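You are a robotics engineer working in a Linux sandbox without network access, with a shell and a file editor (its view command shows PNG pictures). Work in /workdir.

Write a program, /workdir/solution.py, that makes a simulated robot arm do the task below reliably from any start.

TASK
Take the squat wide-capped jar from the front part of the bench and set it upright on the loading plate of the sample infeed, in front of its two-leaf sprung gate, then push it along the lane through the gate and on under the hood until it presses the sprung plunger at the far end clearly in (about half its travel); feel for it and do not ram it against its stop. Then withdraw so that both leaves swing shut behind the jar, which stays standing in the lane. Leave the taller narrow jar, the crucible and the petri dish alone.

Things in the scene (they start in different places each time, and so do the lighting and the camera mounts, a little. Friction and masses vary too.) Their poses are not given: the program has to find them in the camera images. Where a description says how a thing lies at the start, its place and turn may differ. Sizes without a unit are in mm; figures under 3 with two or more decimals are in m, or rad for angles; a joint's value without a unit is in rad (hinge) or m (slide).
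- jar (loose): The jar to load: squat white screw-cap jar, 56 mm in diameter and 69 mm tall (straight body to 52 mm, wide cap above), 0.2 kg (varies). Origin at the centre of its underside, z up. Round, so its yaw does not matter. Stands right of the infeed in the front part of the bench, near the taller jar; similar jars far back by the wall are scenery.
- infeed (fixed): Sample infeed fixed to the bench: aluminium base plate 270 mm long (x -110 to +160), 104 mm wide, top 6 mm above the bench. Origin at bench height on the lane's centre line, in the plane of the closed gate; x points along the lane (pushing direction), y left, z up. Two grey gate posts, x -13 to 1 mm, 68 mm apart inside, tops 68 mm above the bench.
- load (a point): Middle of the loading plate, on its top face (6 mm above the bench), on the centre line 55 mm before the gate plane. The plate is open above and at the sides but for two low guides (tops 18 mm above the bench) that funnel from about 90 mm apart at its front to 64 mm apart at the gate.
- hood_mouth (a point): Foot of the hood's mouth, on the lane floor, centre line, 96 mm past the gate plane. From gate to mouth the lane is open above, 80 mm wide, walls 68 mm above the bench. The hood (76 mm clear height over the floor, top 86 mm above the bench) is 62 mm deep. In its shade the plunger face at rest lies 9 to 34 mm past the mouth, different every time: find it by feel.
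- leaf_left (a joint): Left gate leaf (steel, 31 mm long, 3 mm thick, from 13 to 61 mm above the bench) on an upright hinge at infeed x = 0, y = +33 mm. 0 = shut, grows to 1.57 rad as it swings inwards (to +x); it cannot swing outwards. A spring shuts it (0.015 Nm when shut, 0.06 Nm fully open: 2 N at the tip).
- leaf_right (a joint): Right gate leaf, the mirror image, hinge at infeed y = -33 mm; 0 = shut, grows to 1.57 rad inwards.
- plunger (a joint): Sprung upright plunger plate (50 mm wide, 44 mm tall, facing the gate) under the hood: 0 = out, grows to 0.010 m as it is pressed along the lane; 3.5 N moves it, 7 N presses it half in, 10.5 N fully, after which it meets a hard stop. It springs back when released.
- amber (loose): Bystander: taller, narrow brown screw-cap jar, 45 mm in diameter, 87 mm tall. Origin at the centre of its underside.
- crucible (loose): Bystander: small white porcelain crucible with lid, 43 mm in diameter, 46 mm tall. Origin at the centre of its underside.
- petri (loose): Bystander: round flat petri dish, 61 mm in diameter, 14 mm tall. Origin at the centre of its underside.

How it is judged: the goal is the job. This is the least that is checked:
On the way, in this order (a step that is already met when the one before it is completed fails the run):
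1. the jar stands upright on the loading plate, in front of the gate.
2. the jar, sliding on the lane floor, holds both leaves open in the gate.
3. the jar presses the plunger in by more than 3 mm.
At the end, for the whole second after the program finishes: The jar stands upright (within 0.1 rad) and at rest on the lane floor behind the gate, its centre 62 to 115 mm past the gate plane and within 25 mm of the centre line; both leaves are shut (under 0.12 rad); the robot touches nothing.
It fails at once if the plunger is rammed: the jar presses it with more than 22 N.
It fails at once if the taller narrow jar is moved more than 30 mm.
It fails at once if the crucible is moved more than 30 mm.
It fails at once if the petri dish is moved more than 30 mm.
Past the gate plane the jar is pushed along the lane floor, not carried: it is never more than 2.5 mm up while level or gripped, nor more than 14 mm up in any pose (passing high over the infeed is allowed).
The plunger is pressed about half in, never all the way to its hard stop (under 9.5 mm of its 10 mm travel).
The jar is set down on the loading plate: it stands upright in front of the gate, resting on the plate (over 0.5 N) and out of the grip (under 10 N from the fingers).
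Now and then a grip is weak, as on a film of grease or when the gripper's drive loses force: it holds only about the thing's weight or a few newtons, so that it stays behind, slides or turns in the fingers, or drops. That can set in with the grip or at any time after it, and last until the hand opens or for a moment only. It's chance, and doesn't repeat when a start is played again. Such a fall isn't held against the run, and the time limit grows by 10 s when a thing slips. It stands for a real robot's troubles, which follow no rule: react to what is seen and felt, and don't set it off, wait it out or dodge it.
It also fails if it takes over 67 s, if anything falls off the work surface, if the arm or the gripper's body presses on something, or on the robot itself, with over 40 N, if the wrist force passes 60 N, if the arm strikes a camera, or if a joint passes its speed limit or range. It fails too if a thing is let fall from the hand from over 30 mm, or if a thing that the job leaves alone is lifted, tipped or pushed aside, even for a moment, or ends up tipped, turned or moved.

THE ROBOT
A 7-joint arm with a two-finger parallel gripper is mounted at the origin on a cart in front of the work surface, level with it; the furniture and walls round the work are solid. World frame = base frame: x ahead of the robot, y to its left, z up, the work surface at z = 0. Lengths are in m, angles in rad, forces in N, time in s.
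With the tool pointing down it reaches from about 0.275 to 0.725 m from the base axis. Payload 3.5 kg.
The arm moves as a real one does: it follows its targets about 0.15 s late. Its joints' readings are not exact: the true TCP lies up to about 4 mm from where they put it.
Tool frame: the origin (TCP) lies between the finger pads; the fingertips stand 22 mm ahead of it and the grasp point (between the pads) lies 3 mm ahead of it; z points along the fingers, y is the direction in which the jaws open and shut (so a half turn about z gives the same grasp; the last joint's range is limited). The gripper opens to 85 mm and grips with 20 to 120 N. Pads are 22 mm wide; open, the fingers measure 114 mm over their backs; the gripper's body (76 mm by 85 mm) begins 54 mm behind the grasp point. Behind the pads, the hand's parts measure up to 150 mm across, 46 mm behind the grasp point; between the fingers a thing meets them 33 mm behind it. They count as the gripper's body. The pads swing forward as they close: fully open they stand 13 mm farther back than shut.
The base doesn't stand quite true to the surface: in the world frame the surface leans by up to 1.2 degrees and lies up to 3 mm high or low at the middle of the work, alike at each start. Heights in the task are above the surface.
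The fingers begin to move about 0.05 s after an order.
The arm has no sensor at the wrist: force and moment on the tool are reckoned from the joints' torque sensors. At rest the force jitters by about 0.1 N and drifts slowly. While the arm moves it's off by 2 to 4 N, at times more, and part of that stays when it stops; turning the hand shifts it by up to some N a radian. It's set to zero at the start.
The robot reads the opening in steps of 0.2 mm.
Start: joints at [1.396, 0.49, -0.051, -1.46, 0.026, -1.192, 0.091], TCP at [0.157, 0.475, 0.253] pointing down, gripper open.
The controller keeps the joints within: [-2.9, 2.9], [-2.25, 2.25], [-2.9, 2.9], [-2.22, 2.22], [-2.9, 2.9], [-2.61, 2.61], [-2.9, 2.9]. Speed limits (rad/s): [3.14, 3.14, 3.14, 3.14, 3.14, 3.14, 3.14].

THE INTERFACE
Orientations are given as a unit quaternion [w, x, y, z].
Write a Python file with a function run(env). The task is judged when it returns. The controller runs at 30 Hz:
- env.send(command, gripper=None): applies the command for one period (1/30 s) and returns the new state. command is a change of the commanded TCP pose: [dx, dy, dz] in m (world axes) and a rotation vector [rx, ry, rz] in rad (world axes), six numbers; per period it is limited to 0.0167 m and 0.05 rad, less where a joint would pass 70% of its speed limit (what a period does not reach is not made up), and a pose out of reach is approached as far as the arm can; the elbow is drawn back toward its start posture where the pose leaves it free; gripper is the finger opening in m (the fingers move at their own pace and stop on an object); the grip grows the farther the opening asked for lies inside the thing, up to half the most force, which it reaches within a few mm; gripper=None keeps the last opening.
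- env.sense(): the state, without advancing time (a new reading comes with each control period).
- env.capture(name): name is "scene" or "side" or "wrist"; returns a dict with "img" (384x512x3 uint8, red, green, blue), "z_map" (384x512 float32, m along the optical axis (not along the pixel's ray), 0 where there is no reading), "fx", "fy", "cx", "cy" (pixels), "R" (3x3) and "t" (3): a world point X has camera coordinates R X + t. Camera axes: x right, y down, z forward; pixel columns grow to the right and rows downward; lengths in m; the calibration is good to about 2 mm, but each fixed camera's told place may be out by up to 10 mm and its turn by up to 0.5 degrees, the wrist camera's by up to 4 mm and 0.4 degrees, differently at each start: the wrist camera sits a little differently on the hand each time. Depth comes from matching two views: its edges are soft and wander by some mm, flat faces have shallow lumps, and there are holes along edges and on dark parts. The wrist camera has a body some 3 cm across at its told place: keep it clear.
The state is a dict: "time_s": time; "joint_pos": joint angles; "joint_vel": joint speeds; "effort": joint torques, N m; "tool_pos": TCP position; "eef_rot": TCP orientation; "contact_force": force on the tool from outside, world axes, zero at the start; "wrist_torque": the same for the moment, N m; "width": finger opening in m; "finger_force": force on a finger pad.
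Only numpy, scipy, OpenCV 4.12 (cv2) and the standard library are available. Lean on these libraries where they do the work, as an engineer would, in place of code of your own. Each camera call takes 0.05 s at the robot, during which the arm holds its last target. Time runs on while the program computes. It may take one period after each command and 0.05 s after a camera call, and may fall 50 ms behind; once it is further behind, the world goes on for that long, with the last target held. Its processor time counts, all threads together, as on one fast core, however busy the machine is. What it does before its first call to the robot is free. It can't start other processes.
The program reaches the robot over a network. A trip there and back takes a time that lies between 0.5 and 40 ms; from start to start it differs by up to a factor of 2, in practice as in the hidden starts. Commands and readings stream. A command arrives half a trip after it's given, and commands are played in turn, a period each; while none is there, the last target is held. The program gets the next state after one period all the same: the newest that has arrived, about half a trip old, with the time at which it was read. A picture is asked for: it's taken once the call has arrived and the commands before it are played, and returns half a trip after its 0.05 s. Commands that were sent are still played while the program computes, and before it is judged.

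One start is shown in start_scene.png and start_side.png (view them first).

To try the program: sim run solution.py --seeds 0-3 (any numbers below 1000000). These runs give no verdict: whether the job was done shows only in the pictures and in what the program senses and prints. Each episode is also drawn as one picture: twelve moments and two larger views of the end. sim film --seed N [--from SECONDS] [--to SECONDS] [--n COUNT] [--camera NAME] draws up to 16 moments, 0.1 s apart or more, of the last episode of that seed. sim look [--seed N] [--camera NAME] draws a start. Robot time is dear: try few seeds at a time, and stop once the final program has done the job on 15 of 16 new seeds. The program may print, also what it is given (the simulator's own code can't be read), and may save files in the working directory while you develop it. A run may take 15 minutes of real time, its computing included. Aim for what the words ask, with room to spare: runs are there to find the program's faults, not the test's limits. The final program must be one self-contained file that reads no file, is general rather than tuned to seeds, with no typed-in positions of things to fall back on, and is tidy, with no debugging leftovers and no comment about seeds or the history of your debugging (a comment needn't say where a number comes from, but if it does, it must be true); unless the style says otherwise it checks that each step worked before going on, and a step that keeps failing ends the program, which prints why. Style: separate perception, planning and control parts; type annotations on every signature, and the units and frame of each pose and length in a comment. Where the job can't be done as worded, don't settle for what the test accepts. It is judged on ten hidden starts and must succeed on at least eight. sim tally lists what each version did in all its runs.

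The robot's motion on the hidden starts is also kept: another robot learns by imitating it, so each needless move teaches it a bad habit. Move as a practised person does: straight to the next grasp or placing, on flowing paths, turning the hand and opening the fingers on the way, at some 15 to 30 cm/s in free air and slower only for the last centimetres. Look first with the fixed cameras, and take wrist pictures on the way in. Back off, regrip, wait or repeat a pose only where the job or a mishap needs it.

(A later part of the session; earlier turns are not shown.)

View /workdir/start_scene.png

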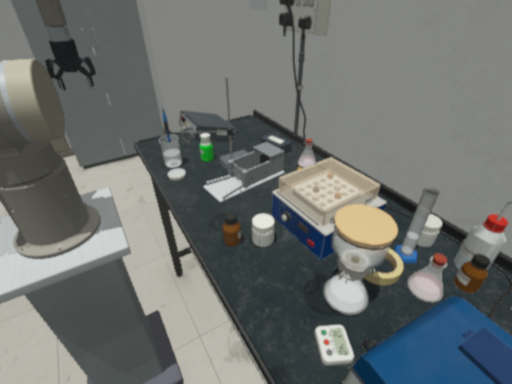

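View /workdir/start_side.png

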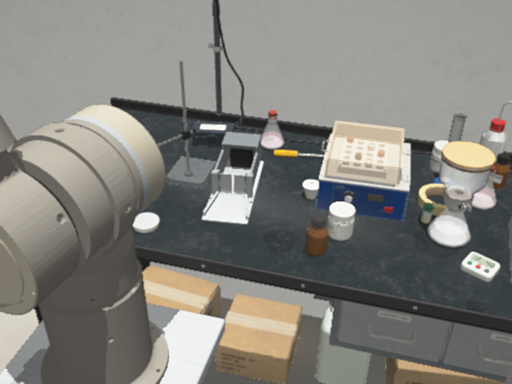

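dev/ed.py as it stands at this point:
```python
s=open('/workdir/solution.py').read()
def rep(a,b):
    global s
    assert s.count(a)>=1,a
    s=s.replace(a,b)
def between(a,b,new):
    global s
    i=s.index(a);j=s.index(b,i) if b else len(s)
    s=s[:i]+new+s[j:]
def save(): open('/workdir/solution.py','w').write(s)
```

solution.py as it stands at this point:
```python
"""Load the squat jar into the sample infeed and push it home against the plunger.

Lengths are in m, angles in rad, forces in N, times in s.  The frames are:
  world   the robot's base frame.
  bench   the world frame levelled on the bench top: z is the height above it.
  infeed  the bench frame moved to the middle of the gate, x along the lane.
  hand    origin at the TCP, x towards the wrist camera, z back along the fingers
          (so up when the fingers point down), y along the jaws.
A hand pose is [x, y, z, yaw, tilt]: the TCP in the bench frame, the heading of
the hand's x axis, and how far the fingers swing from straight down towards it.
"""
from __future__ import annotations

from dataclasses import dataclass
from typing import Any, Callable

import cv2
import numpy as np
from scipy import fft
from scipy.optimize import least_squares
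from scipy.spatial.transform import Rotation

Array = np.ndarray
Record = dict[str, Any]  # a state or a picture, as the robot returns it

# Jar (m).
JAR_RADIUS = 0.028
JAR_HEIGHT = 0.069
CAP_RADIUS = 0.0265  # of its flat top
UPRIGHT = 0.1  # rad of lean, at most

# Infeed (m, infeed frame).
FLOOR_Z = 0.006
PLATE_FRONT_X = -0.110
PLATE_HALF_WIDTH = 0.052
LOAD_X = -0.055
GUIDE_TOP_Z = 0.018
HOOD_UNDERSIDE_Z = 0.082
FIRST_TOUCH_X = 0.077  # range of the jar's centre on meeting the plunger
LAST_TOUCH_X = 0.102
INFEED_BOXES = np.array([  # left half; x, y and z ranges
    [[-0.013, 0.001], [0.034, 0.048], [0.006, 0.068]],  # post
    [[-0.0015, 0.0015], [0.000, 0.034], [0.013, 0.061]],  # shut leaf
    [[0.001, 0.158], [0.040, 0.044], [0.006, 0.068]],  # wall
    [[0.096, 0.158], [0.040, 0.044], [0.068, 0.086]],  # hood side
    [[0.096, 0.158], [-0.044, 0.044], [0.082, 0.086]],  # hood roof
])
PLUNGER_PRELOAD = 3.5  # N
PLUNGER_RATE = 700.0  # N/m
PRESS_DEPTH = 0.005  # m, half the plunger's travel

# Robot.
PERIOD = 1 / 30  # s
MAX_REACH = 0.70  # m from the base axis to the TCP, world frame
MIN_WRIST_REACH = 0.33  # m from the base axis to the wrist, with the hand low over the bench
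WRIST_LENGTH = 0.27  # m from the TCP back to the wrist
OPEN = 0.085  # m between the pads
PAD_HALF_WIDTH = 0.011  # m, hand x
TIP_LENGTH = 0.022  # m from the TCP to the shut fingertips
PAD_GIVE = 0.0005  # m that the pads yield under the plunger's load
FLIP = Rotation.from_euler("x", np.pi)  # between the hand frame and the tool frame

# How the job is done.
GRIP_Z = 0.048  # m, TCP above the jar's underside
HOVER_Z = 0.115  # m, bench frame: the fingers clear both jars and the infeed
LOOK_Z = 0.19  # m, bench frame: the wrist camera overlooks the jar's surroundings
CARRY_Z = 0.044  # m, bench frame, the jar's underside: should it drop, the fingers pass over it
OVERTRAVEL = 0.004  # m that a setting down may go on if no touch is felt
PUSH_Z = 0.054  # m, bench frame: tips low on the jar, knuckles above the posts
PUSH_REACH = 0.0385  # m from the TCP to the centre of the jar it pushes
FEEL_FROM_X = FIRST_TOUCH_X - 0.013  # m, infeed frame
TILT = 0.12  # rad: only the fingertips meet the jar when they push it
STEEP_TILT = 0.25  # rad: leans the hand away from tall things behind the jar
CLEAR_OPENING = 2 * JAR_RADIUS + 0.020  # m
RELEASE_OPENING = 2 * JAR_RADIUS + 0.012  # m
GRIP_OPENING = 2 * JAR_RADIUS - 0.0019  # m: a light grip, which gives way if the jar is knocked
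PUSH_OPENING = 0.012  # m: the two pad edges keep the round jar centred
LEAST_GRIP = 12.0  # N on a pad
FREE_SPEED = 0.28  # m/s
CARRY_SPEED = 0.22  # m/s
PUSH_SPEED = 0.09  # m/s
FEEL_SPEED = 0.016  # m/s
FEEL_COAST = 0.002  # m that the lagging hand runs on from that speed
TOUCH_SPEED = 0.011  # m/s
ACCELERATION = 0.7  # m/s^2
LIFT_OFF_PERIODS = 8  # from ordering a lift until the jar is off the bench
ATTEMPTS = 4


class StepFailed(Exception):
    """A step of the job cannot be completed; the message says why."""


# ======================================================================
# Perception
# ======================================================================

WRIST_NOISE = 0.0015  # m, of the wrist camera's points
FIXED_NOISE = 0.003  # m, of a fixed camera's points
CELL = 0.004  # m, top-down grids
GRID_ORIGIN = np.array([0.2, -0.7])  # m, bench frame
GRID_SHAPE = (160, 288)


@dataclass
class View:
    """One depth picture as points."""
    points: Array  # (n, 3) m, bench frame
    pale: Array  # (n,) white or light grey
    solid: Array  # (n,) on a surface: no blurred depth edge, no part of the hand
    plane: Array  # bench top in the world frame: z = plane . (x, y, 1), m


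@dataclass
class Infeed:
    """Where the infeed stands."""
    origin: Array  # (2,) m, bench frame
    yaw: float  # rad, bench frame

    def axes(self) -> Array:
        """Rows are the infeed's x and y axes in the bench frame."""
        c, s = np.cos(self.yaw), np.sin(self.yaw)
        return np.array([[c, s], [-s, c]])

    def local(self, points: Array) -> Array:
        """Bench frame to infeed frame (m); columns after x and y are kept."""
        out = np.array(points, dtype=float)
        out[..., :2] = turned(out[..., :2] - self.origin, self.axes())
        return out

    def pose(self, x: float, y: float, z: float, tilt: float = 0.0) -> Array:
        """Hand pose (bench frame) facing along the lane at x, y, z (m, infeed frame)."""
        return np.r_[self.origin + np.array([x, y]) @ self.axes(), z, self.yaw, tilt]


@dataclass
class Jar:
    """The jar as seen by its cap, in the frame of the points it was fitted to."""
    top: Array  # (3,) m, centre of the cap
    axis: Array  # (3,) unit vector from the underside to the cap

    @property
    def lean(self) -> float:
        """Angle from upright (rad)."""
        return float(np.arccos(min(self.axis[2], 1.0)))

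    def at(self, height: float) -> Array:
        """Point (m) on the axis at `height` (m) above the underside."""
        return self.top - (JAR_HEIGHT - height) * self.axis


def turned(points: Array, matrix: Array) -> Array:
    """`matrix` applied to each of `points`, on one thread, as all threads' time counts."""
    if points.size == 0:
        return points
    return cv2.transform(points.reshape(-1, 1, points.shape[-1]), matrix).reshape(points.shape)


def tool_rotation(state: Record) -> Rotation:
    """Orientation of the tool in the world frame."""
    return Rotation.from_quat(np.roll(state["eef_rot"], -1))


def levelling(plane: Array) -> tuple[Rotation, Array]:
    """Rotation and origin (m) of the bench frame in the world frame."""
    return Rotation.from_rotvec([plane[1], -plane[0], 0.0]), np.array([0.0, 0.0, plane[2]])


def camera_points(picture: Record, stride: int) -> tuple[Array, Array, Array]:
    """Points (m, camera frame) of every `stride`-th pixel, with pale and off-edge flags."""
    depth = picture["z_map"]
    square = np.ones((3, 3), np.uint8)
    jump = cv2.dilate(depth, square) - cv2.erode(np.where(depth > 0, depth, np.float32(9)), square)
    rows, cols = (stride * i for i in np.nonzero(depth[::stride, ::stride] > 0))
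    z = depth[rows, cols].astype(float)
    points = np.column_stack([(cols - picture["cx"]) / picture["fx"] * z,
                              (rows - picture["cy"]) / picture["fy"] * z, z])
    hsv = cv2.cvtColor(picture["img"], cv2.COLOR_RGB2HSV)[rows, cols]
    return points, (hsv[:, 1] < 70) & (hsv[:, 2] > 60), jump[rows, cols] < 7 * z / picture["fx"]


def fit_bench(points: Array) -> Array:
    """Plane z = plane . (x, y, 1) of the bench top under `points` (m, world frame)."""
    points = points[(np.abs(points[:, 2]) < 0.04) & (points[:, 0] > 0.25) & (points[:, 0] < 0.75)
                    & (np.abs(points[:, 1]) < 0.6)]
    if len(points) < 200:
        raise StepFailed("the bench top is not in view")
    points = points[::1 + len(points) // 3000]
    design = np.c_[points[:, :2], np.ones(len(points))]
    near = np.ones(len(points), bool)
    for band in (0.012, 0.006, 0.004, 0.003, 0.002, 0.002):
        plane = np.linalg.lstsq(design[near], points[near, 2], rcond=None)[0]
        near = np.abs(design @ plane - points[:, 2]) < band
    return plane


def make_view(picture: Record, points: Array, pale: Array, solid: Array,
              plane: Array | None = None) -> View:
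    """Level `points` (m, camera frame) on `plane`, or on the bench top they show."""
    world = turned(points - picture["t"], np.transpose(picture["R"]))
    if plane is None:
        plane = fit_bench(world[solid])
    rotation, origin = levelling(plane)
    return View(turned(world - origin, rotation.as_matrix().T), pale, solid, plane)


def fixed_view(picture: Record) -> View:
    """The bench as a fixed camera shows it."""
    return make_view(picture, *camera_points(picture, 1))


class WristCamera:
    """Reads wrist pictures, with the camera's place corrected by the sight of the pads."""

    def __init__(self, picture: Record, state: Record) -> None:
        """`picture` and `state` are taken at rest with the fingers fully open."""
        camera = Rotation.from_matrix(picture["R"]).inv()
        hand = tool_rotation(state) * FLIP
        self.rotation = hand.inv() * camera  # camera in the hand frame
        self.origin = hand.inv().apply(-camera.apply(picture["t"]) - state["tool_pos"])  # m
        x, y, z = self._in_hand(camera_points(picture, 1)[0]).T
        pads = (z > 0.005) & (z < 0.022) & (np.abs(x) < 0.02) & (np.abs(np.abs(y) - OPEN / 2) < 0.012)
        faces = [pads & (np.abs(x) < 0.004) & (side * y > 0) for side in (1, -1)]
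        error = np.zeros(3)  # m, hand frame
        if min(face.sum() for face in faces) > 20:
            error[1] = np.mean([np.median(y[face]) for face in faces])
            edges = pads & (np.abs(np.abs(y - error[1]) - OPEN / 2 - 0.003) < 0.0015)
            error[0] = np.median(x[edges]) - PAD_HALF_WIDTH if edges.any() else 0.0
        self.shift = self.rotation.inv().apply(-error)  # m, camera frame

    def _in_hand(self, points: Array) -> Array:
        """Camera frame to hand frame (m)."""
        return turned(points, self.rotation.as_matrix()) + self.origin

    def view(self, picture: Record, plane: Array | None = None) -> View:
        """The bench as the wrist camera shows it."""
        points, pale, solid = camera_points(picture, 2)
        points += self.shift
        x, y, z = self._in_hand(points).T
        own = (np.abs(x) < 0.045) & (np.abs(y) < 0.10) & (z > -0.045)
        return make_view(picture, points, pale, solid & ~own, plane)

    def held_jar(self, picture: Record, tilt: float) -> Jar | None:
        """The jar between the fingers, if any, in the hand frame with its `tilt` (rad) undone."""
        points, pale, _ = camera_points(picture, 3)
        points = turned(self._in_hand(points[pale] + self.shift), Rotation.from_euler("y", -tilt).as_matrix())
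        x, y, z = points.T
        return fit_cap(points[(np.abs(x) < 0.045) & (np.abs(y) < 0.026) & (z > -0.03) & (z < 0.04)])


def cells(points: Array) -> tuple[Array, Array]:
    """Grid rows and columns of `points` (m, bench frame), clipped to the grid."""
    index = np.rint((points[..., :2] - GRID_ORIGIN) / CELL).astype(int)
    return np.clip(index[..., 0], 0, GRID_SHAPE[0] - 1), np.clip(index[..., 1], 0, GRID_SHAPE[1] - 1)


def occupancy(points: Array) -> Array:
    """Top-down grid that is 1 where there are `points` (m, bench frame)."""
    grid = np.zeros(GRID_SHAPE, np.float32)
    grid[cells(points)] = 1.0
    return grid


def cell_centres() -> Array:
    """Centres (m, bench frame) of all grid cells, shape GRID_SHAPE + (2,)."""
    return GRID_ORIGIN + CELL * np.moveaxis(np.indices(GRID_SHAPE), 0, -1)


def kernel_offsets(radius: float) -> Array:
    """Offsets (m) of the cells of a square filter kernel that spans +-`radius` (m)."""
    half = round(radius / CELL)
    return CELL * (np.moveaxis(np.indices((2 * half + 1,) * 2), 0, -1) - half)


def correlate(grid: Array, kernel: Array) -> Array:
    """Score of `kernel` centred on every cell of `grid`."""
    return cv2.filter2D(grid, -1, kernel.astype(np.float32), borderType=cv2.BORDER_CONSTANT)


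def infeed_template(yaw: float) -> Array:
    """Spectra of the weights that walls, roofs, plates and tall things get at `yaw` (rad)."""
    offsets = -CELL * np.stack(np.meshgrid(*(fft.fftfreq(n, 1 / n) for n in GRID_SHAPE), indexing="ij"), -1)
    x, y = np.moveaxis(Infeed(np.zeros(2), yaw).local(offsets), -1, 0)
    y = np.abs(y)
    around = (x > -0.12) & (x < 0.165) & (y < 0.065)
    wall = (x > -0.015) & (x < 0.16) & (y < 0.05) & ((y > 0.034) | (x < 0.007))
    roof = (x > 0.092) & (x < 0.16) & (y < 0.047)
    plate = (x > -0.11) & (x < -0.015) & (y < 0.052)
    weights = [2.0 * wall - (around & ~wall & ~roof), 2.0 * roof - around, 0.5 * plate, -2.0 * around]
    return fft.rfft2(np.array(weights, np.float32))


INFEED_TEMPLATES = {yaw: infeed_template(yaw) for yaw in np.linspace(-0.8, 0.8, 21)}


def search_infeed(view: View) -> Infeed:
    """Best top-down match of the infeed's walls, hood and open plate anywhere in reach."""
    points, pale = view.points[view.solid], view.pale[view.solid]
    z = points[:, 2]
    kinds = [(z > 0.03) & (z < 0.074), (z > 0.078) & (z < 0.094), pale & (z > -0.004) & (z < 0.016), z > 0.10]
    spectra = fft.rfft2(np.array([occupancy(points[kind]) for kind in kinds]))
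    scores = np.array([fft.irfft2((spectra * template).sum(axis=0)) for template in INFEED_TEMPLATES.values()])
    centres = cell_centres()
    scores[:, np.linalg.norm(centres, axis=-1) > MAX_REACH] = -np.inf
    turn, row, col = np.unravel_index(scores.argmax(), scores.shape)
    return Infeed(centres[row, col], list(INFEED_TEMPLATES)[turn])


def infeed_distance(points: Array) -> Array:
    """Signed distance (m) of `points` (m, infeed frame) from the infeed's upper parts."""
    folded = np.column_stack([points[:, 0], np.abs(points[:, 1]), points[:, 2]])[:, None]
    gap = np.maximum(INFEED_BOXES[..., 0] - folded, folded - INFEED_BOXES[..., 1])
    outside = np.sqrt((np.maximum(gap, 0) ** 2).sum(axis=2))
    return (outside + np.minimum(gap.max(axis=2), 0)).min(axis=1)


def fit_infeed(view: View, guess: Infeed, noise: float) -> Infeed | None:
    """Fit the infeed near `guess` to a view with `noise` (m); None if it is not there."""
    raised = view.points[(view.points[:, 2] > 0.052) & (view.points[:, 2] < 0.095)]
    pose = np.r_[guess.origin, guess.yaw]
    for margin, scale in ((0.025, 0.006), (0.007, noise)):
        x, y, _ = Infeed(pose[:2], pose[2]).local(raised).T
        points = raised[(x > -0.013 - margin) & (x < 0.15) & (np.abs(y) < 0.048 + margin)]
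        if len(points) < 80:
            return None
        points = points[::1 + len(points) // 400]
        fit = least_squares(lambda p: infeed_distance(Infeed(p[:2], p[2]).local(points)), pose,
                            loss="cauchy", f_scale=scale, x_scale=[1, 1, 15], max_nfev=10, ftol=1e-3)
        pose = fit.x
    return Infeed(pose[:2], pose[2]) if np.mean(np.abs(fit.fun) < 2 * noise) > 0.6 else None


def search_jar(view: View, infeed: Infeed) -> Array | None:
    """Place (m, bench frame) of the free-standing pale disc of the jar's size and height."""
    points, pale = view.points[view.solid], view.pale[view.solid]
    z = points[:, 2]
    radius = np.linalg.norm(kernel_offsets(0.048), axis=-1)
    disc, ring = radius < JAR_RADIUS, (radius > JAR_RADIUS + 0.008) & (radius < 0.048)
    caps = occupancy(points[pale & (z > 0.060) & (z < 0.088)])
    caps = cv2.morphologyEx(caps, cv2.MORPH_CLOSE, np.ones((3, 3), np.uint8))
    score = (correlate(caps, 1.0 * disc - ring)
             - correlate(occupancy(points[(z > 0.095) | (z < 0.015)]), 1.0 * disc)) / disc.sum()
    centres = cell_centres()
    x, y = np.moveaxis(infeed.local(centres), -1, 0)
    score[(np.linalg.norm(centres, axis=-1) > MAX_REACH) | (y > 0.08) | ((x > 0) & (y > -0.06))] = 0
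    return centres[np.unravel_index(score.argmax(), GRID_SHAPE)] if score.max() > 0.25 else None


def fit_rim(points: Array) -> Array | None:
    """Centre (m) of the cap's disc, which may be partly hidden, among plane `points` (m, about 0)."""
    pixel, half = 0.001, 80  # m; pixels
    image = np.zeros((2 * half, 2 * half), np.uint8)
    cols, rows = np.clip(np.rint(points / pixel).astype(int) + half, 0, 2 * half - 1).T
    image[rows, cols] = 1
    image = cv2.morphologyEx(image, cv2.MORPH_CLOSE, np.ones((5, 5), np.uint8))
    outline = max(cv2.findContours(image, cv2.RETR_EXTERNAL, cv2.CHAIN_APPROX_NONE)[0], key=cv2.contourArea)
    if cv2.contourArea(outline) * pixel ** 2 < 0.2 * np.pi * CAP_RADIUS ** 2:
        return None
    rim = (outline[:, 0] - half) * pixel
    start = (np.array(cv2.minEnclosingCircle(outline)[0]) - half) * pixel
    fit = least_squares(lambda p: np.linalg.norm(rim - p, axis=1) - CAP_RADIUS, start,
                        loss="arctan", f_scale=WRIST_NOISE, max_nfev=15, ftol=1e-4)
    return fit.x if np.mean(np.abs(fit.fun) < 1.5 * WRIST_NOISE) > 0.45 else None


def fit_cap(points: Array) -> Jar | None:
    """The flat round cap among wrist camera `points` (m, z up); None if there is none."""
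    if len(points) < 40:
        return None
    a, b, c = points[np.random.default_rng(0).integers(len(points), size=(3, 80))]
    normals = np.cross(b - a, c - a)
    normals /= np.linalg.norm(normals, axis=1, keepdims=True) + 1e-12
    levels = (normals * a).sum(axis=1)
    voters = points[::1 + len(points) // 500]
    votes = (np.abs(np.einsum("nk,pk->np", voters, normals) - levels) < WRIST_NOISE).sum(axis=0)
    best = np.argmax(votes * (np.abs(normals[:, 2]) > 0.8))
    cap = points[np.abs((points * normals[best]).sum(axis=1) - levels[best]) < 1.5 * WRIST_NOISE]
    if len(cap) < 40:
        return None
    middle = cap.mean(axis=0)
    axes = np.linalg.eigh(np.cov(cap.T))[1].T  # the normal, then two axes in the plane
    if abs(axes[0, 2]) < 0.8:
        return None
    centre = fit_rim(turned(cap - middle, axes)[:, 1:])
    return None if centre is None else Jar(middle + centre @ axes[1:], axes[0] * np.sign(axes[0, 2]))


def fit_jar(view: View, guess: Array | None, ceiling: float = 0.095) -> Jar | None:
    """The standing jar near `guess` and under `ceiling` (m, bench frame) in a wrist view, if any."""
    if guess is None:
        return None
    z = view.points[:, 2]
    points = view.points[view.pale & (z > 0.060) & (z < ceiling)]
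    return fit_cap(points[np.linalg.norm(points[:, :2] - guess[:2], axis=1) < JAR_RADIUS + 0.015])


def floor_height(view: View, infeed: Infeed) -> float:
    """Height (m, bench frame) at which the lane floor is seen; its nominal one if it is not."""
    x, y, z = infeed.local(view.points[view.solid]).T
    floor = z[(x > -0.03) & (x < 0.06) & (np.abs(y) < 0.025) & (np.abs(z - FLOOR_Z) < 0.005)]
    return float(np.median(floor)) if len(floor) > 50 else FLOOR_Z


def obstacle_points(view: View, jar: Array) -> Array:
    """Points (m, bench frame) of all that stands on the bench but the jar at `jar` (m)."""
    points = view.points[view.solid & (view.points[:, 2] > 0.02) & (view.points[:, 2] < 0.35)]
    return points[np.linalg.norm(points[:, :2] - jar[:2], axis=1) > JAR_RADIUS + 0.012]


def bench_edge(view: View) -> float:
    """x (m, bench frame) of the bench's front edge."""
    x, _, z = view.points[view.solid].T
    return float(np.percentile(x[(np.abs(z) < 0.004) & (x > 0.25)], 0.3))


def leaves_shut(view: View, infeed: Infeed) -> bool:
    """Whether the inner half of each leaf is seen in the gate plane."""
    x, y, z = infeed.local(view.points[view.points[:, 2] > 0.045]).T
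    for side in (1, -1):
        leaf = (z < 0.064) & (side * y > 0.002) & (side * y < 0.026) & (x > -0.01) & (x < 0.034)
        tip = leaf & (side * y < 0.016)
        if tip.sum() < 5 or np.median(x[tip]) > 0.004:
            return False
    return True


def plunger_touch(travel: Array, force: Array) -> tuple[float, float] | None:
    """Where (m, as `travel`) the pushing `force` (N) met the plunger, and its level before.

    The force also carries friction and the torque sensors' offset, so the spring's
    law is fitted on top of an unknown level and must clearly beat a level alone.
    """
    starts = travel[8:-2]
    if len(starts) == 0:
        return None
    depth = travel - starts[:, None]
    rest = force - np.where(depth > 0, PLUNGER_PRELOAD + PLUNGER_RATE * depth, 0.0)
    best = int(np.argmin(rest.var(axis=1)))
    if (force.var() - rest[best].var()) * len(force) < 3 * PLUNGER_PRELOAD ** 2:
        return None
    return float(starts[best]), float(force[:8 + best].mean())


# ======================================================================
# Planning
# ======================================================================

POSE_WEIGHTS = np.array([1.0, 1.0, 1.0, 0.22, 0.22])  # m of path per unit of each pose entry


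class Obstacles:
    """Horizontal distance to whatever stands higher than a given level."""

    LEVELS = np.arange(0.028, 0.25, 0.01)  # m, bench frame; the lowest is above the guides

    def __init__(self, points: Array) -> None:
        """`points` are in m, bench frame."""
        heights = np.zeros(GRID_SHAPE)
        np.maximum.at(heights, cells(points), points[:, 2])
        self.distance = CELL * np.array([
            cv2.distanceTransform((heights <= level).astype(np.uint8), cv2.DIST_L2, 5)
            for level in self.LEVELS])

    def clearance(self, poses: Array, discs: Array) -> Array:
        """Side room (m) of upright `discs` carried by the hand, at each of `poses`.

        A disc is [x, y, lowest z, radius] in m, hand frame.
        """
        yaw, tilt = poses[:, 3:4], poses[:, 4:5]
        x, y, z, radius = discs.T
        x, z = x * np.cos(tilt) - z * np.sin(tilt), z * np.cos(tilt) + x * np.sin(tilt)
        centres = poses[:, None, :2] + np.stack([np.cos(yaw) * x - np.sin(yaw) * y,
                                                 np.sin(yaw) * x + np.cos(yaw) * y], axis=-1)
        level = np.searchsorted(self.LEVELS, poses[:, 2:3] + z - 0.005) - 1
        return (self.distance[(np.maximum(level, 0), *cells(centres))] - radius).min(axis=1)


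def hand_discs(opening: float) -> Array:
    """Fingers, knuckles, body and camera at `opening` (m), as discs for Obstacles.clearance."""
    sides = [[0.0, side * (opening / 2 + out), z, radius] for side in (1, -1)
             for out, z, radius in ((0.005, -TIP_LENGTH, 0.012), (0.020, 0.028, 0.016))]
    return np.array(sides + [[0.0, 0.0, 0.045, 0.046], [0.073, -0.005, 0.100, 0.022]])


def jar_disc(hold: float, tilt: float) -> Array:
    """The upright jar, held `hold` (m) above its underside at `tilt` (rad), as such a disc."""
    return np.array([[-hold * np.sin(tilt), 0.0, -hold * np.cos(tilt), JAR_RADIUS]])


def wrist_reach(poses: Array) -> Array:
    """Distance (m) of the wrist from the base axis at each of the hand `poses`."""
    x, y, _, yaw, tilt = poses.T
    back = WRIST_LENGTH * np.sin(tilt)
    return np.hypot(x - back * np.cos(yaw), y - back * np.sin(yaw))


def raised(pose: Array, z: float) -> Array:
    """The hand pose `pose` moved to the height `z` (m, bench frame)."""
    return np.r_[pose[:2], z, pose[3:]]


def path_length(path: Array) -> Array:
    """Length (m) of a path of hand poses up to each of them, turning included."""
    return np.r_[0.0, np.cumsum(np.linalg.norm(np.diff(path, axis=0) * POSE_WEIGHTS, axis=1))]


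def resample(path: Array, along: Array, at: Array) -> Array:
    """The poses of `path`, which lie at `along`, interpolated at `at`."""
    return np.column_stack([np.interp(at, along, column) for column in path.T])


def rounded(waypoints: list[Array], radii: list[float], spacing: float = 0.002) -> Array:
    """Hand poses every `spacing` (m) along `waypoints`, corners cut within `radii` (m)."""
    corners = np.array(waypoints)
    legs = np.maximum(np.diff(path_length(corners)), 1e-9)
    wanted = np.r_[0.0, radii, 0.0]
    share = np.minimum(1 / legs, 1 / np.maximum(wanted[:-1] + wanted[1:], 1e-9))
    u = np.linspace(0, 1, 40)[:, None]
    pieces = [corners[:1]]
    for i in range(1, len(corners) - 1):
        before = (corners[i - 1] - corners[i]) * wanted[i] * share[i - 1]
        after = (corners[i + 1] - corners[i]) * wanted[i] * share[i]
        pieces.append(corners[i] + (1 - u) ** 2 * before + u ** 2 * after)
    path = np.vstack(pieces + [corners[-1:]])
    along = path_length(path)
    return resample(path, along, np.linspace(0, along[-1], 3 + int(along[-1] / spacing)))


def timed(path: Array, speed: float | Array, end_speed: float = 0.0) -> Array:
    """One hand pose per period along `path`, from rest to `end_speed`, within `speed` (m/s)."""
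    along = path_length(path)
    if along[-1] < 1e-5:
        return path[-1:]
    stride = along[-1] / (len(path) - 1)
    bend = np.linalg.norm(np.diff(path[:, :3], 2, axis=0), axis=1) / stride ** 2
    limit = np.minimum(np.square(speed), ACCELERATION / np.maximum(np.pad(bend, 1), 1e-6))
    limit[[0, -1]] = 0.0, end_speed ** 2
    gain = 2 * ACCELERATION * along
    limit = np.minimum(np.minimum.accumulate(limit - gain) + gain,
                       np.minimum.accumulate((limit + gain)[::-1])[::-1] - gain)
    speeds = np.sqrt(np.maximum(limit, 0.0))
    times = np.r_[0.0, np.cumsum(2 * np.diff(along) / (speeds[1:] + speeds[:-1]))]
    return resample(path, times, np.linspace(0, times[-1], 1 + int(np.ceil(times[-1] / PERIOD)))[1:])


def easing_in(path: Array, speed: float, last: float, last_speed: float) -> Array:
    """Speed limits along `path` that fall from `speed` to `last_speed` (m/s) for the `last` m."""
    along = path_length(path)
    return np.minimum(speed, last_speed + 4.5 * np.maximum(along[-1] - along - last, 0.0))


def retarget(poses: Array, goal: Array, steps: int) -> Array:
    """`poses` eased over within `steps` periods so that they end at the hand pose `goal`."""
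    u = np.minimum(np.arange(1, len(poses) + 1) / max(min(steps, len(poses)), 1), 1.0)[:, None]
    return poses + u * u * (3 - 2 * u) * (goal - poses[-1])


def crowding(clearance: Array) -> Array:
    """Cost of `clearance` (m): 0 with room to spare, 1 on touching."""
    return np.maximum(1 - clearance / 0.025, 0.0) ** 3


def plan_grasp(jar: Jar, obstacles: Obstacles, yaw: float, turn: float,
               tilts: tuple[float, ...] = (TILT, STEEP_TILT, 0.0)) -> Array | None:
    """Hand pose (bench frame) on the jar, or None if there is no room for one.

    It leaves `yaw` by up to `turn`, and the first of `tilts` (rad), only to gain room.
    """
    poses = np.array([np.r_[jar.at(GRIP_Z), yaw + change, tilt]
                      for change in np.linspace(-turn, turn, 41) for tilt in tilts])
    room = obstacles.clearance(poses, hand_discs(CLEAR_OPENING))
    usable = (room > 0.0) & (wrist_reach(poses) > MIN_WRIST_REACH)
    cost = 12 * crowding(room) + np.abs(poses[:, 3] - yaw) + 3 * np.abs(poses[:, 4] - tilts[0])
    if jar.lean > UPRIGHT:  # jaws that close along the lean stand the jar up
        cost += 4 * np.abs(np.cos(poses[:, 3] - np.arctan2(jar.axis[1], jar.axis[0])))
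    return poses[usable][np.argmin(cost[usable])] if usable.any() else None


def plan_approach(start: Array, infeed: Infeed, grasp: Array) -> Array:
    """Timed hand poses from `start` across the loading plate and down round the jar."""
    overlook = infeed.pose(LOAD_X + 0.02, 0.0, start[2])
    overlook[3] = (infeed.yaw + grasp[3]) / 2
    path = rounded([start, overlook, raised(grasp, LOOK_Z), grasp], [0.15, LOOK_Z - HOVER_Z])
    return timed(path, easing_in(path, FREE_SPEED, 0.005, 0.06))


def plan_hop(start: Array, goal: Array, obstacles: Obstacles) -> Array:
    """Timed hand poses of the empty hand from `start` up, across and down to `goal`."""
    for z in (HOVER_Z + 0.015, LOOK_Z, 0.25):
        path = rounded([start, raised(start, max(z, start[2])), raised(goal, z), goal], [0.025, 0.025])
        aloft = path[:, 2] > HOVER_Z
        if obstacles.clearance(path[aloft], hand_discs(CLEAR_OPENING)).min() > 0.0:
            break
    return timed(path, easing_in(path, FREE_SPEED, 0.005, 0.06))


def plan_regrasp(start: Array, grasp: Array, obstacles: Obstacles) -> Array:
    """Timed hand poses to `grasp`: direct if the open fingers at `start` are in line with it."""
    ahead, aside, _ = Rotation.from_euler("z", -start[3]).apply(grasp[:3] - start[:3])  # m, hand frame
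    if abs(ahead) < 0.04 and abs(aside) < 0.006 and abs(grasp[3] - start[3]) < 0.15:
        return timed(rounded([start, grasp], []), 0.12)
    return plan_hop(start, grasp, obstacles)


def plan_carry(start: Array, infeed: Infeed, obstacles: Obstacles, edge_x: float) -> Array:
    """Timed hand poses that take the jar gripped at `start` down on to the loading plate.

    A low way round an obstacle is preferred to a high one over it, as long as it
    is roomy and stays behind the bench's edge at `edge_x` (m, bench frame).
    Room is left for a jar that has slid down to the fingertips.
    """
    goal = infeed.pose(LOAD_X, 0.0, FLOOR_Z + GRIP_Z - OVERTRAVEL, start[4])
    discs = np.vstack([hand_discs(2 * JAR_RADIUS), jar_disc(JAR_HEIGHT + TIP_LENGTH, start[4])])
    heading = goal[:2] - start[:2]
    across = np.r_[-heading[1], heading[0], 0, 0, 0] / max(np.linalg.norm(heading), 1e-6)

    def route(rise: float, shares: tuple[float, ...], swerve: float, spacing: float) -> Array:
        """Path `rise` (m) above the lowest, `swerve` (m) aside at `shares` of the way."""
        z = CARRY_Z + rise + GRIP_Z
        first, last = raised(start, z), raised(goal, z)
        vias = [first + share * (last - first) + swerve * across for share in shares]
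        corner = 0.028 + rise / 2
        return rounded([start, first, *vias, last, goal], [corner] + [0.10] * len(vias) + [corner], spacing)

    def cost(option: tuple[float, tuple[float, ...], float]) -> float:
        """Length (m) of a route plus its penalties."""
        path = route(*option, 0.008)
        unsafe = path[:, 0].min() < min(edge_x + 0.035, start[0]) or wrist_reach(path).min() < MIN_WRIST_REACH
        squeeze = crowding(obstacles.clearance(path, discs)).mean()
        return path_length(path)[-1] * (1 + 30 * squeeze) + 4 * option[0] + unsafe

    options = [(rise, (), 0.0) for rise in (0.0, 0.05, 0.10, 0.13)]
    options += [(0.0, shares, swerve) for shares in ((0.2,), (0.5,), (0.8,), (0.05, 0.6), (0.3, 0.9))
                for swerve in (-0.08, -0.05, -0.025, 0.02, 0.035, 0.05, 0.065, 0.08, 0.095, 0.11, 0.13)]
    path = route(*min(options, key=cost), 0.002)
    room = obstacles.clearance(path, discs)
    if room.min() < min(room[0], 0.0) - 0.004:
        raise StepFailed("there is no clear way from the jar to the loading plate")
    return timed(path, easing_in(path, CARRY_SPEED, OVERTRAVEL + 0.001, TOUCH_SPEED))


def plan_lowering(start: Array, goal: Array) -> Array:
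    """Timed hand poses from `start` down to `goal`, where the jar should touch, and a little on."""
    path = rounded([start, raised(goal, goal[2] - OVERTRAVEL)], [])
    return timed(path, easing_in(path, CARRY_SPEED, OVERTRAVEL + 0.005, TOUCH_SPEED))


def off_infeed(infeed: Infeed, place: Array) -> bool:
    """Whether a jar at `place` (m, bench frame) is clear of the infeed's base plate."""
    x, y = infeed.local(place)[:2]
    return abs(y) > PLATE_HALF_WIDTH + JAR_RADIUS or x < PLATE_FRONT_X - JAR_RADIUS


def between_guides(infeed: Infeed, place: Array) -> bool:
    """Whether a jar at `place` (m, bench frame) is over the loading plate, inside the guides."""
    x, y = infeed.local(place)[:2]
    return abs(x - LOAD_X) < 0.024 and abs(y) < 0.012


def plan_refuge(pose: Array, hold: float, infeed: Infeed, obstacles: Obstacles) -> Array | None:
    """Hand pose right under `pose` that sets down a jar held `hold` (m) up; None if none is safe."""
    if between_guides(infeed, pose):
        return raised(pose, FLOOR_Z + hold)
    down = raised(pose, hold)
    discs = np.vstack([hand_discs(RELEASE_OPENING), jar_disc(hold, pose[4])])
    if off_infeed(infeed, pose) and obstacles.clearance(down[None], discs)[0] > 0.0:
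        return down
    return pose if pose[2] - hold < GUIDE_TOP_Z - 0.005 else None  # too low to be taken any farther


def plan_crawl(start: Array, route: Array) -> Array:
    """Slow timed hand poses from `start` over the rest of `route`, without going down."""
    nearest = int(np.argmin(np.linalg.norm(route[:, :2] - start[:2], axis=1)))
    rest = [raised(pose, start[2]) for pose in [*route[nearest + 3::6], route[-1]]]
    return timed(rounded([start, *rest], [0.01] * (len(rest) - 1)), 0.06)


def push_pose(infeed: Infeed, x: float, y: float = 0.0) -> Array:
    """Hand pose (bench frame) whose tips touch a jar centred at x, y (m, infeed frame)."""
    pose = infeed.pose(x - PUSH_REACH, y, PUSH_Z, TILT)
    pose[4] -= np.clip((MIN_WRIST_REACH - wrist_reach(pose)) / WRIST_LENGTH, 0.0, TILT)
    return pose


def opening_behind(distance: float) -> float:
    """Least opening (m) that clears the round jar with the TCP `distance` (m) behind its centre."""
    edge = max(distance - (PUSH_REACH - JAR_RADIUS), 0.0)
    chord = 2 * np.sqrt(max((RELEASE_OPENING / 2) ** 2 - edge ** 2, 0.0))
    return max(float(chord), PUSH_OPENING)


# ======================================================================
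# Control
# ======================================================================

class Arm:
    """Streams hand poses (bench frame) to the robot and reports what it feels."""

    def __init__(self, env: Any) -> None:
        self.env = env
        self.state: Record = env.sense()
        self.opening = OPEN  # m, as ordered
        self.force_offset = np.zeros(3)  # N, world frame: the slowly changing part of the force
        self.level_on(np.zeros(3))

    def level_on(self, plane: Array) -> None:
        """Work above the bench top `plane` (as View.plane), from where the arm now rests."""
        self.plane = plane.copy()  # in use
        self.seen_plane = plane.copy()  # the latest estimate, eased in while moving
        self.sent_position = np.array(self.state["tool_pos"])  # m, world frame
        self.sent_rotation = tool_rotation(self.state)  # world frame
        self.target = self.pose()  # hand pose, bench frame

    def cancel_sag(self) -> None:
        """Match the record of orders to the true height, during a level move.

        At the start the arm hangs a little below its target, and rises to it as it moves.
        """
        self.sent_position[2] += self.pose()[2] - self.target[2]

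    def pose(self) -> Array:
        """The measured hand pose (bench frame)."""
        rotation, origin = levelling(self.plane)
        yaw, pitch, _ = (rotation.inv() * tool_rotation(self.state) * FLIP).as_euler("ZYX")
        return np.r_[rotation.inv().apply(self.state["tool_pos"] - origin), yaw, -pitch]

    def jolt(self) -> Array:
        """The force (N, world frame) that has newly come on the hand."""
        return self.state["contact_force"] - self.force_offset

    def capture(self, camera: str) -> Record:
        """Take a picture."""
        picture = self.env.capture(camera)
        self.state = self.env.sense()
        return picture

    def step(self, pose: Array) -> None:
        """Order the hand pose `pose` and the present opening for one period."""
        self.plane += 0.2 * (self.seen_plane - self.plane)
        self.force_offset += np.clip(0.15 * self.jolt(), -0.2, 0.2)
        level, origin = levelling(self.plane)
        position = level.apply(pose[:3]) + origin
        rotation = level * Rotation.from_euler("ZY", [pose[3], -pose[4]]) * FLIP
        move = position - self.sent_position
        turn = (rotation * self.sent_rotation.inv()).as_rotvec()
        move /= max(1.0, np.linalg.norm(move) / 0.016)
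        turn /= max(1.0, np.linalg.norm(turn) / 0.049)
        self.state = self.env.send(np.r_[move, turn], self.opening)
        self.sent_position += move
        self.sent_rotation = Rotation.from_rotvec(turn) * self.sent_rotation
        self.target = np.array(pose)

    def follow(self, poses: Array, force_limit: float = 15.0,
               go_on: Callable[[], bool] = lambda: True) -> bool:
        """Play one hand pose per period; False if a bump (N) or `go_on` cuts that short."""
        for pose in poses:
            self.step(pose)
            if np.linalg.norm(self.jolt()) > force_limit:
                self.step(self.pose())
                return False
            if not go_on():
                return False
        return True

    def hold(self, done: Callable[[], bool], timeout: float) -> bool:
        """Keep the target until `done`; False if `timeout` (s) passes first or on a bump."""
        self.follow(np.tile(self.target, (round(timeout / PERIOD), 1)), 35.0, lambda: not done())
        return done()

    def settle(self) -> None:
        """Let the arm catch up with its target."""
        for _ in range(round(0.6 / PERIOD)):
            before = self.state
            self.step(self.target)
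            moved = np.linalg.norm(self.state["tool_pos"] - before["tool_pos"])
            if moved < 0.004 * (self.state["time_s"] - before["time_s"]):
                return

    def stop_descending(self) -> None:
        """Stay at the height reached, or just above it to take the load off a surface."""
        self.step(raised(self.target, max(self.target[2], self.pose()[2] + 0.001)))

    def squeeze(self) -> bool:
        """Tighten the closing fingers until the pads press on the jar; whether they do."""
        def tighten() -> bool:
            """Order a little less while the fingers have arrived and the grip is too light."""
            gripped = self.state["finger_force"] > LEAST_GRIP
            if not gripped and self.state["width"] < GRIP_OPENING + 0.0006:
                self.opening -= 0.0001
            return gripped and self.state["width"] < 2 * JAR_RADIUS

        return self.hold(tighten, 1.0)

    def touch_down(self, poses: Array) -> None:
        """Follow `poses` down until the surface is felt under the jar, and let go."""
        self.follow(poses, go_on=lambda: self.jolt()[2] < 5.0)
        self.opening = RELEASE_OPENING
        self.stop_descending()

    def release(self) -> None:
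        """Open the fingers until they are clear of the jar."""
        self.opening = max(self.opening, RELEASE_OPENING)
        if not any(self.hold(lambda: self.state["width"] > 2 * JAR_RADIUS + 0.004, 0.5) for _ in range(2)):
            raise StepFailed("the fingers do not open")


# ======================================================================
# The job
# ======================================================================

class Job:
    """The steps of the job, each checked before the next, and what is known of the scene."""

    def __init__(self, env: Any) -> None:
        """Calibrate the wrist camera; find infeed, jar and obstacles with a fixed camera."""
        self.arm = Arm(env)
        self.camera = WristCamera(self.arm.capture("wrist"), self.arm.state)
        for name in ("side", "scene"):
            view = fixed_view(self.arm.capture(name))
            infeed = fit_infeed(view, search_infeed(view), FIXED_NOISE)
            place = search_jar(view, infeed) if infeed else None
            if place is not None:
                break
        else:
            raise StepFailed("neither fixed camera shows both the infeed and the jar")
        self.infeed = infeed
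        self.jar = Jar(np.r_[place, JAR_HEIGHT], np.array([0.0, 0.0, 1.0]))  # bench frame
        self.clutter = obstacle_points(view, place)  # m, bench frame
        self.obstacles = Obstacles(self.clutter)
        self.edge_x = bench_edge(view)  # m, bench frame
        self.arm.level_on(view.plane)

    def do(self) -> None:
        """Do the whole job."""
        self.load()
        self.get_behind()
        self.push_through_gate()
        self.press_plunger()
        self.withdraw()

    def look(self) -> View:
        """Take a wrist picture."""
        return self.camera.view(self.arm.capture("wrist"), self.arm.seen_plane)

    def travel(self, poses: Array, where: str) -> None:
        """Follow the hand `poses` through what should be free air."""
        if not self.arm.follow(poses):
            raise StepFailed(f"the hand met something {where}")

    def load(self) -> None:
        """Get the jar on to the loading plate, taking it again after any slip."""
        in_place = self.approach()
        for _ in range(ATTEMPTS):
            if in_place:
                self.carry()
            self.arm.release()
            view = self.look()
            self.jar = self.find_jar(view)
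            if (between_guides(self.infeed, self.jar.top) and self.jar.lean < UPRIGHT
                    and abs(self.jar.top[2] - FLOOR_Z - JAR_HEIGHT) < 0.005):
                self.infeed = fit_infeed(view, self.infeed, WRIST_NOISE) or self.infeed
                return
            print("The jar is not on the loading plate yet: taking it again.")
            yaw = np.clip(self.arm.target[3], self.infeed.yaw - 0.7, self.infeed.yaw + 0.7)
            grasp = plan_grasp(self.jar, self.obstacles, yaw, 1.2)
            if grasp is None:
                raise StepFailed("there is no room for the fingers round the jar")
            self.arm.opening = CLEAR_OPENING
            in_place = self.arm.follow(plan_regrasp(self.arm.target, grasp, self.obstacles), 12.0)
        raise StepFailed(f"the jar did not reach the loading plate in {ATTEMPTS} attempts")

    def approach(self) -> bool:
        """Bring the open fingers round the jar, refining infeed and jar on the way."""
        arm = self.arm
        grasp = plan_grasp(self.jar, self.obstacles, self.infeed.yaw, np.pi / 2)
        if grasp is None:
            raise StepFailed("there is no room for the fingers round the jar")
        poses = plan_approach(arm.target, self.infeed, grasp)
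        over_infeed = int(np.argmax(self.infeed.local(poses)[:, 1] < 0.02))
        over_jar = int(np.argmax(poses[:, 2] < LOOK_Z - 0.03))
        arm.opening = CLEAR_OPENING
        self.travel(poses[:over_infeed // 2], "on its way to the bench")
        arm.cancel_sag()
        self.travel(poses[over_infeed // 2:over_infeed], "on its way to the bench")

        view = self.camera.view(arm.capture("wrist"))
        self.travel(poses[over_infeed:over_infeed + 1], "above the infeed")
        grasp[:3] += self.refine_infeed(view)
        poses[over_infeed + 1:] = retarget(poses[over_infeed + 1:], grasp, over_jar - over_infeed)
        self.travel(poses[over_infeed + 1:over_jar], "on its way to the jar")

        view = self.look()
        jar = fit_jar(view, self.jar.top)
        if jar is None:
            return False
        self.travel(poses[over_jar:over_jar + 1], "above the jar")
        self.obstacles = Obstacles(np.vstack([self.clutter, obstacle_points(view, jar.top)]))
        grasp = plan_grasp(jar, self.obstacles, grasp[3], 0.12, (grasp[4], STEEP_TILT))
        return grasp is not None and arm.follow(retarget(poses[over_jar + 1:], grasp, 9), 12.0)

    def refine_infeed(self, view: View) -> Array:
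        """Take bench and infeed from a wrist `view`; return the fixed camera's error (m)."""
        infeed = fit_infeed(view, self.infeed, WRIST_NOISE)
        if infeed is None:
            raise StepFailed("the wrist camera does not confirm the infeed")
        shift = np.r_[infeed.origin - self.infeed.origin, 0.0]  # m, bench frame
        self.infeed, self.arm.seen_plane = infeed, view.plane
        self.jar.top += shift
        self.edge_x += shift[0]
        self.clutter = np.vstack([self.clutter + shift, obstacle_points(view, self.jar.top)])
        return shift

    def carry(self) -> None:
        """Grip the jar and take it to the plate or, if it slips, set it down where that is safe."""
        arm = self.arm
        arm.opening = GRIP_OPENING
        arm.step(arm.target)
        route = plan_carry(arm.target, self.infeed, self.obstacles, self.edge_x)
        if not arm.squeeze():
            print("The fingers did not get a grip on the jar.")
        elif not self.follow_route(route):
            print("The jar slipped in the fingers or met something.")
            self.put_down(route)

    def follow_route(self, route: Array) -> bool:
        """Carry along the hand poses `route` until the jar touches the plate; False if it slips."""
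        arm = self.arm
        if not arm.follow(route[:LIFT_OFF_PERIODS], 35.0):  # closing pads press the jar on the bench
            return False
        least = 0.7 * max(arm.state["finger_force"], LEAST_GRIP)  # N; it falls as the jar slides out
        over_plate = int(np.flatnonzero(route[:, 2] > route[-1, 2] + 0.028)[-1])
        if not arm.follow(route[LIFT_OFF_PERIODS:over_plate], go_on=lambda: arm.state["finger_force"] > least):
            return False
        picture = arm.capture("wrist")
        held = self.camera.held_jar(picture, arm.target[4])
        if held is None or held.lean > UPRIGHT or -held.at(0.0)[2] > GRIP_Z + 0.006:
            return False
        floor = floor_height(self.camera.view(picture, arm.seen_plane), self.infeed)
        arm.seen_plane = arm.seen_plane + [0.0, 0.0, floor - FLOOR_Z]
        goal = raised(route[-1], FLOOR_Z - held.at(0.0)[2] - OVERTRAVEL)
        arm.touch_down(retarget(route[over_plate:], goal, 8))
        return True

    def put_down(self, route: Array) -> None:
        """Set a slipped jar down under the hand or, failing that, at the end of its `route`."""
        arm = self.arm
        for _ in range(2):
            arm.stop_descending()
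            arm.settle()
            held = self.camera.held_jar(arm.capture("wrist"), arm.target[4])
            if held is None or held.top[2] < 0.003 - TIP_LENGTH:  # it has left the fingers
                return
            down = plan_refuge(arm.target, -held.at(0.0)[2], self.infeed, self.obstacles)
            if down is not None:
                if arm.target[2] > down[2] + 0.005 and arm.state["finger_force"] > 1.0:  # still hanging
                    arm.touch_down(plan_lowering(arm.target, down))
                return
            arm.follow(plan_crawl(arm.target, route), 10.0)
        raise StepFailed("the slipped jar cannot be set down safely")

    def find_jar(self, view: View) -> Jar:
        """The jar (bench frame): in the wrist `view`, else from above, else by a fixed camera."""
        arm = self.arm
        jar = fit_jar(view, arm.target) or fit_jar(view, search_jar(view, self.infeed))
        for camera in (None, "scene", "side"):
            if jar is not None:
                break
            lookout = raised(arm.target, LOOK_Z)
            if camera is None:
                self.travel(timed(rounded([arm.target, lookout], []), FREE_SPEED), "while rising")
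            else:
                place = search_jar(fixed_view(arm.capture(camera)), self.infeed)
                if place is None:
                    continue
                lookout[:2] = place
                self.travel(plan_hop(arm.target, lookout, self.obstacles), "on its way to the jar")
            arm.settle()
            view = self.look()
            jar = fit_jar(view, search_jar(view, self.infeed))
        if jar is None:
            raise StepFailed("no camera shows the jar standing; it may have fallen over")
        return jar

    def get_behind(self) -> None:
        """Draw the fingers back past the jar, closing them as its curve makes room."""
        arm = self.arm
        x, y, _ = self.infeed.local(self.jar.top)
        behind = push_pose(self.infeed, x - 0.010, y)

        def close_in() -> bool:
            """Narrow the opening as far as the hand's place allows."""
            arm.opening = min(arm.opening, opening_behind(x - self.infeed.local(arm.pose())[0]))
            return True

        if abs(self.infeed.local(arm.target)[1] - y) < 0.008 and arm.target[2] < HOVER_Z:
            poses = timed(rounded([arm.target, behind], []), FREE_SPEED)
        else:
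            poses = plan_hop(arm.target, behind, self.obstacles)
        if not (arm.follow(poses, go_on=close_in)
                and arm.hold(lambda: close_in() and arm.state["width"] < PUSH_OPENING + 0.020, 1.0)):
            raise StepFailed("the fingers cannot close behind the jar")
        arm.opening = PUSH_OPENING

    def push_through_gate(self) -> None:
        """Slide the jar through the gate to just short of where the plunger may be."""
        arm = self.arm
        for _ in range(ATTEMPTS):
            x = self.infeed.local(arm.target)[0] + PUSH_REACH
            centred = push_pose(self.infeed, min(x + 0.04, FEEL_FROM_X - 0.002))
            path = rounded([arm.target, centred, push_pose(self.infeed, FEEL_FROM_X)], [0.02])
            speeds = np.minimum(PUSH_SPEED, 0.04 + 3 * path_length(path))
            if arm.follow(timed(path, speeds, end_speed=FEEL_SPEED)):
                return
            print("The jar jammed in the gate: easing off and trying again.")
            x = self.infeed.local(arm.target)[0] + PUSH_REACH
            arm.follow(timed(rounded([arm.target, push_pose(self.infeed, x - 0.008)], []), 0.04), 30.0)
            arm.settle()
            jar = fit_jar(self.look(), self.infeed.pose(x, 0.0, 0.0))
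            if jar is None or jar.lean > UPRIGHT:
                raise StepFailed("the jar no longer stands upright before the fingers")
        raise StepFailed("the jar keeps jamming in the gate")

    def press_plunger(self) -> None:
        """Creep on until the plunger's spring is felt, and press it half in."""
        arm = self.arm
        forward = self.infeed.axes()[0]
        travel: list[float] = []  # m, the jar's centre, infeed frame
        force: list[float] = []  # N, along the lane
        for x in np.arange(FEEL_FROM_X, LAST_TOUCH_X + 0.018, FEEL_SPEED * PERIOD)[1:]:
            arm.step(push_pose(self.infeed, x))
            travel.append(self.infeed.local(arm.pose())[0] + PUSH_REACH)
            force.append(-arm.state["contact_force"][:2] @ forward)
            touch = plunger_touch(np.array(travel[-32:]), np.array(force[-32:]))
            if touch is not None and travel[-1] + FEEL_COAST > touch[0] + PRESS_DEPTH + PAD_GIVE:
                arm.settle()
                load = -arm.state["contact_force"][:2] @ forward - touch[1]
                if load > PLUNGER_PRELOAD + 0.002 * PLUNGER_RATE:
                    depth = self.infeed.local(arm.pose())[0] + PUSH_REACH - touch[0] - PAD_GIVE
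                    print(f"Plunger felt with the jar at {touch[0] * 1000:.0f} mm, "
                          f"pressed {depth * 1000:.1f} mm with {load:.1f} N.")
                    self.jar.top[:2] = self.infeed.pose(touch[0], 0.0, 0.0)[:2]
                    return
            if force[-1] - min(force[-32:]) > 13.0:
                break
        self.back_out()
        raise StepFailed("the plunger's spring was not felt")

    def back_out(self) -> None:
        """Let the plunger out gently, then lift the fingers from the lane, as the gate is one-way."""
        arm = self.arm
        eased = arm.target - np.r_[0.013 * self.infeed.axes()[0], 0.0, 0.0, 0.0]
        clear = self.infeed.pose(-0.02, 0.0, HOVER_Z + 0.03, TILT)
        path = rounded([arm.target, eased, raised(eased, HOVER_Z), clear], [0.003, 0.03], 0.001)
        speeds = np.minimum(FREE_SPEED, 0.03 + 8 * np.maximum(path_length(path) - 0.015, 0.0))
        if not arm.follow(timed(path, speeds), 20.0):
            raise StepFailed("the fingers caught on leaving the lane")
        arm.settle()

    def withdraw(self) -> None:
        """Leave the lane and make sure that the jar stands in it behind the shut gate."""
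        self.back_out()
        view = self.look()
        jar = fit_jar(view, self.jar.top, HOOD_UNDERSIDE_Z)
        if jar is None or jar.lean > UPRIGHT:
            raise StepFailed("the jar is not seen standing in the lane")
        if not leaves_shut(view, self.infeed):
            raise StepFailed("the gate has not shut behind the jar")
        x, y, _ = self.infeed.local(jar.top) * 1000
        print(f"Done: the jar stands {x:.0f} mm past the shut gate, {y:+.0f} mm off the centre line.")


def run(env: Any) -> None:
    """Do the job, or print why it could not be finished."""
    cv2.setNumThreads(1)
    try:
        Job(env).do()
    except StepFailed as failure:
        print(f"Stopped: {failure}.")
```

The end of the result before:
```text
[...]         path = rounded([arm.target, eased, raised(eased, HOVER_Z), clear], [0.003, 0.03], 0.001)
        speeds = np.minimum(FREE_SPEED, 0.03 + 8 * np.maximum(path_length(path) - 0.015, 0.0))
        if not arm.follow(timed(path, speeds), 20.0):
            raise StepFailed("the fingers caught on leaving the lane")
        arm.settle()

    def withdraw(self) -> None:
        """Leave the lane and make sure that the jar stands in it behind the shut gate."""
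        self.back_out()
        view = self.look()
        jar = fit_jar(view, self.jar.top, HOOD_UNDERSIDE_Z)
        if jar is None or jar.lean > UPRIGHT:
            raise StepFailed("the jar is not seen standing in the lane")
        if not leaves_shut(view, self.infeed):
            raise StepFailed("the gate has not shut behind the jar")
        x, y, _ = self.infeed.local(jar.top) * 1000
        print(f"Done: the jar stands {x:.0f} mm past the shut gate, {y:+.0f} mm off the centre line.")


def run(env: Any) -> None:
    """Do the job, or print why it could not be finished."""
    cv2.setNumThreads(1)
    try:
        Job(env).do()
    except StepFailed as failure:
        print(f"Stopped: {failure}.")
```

```bash
cd /workdir; PYTHONPATH=dev python3 - <<'E'
from ed import *
rep("[1] - y) < 0.008 and arm.target[2]","[1] - y) < 0.005 and arm.target[2]")
rep("    scores = np.array([fft.irfft2((spectra * template).sum(axis=0)) for template in INFEED_TEMPLATES.values()])\n","    scores = np.array([fft.irfft2((spectra * weights).sum(axis=0)) for weights in INFEED_TEMPLATES.values()])\n")
rep('''        if not arm.follow(route[LIFT_OFF_PERIODS:over_plate], go_on=lambda: arm.state["finger_force"] > least):''','''        across = route[LIFT_OFF_PERIODS:over_plate]
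        if not arm.follow(across, go_on=lambda: arm.state["finger_force"] > least):''')
rep('''    raised = view.points[(view.points[:, 2] > 0.052)''','''    upper = view.points[(view.points[:, 2] > 0.052)''')
rep(".local(raised).T\n        points = raised[",".local(upper).T\n        points = upper[")
save()
E
cat > dev/t5.py <<'E'
import sys,pickle,glob;sys.path.insert(0,'.')
from solution import *
from scipy.signal import lfilter
T=[]
for f in sorted(glob.glob('data/r_22[45]*')):
    log,caps=pickle.load(open(f,'rb'))
    idx=[k for k,(s,c,g) in enumerate(log) if g<.0125 and abs(np.linalg.norm(c[:3])-FEEL_SPEED/30)<2e-5]
    if len(idx)<60: continue
    idx=[k for k in idx if k-idx[0]<95 ]
    d=log[idx[20]][1][:2];d=d/np.linalg.norm(d);X=np.array([log[k][0]['tool_pos'][:2]@d for k in idx]);F=np.array([-log[k][0]['contact_force'][:2]@d for k in idx])
    X=X-X[30]+FEEL_FROM_X+31*FEEL_SPEED/30-.001;T.append((X[:-14],F[:-14]))
rng=np.random.default_rng(0)
for extra in(0,.5,1.):
  for x0 in(.073,.075,.077,.079,.081):
    D=[]
    for X,F in T:
      for rep in range(30 if extra else 1):
        n=lfilter([extra*.475],[1,-.88],rng.normal(size=len(X)+50))[50:];d=X-x0
        G=F+n+np.clip(d/.001,0,1)*3.9+np.maximum(d,0)*800;dep=None
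        for k in range(1,len(X)):
            t=plunger_touch(X[:k][-32:],G[:k][-32:])
            if t and X[k-1]+FEEL_COAST>t[0]+PRESS_DEPTH+PAD_GIVE and G[min(k+3,len(X)-1)]-t[1]>4.9: dep=X[k-1]+FEEL_COAST-x0-PAD_GIVE;break
        if dep is None and X[-1]<x0+.008: continue
        D.append(99 if dep is None else dep*1000)
    D=np.array(D);print(extra,x0,len(D),np.percentile(D,[0,5,50,95,100]).round(1),'bad',np.mean((D<3)|(D>9.5)).round(3))
E
python3 dev/t5.py; wc -l solution.py
```

```text
0 0.073 6 [4.9 5.1 5.7 6.  6.1] bad 0.0
0 0.075 6 [5.1 5.3 6.  6.6 6.6] bad 0.0
0 0.077 6 [5.6 5.7 6.1 6.1 6.1] bad 0.0
0 0.079 6 [5.1 5.3 5.6 5.7 5.7] bad 0.0
0 0.081 6 [5.2 5.2 5.7 5.7 5.7] bad 0.0
0.5 0.073 180 [4.9 4.9 5.7 8.  8.5] bad 0.0
0.5 0.075 180 [5.  5.1 6.  7.1 8.1] bad 0.0
0.5 0.077 180 [5.1 5.6 6.1 7.1 7.7] bad 0.0
0.5 0.079 180 [5.1 5.1 5.6 5.7 6.7] bad 0.0
0.5 0.081 180 [4.7 5.2 5.7 5.7 5.7] bad 0.0
1.0 0.073 180 [ 4.3  4.9  5.7  8.5 11.7] bad 0.028
1.0 0.075 180 [ 2.1  5.1  6.   8.1 10.7] bad 0.028
1.0 0.077 180 [5.1 5.5 6.1 7.2 9.7] bad 0.006
1.0 0.079 180 [4.1 5.1 5.6 6.7 9.3] bad 0.0
1.0 0.081 180 [4.2 5.2 5.2 6.3 7.9] bad 0.0
1079 solution.py
```

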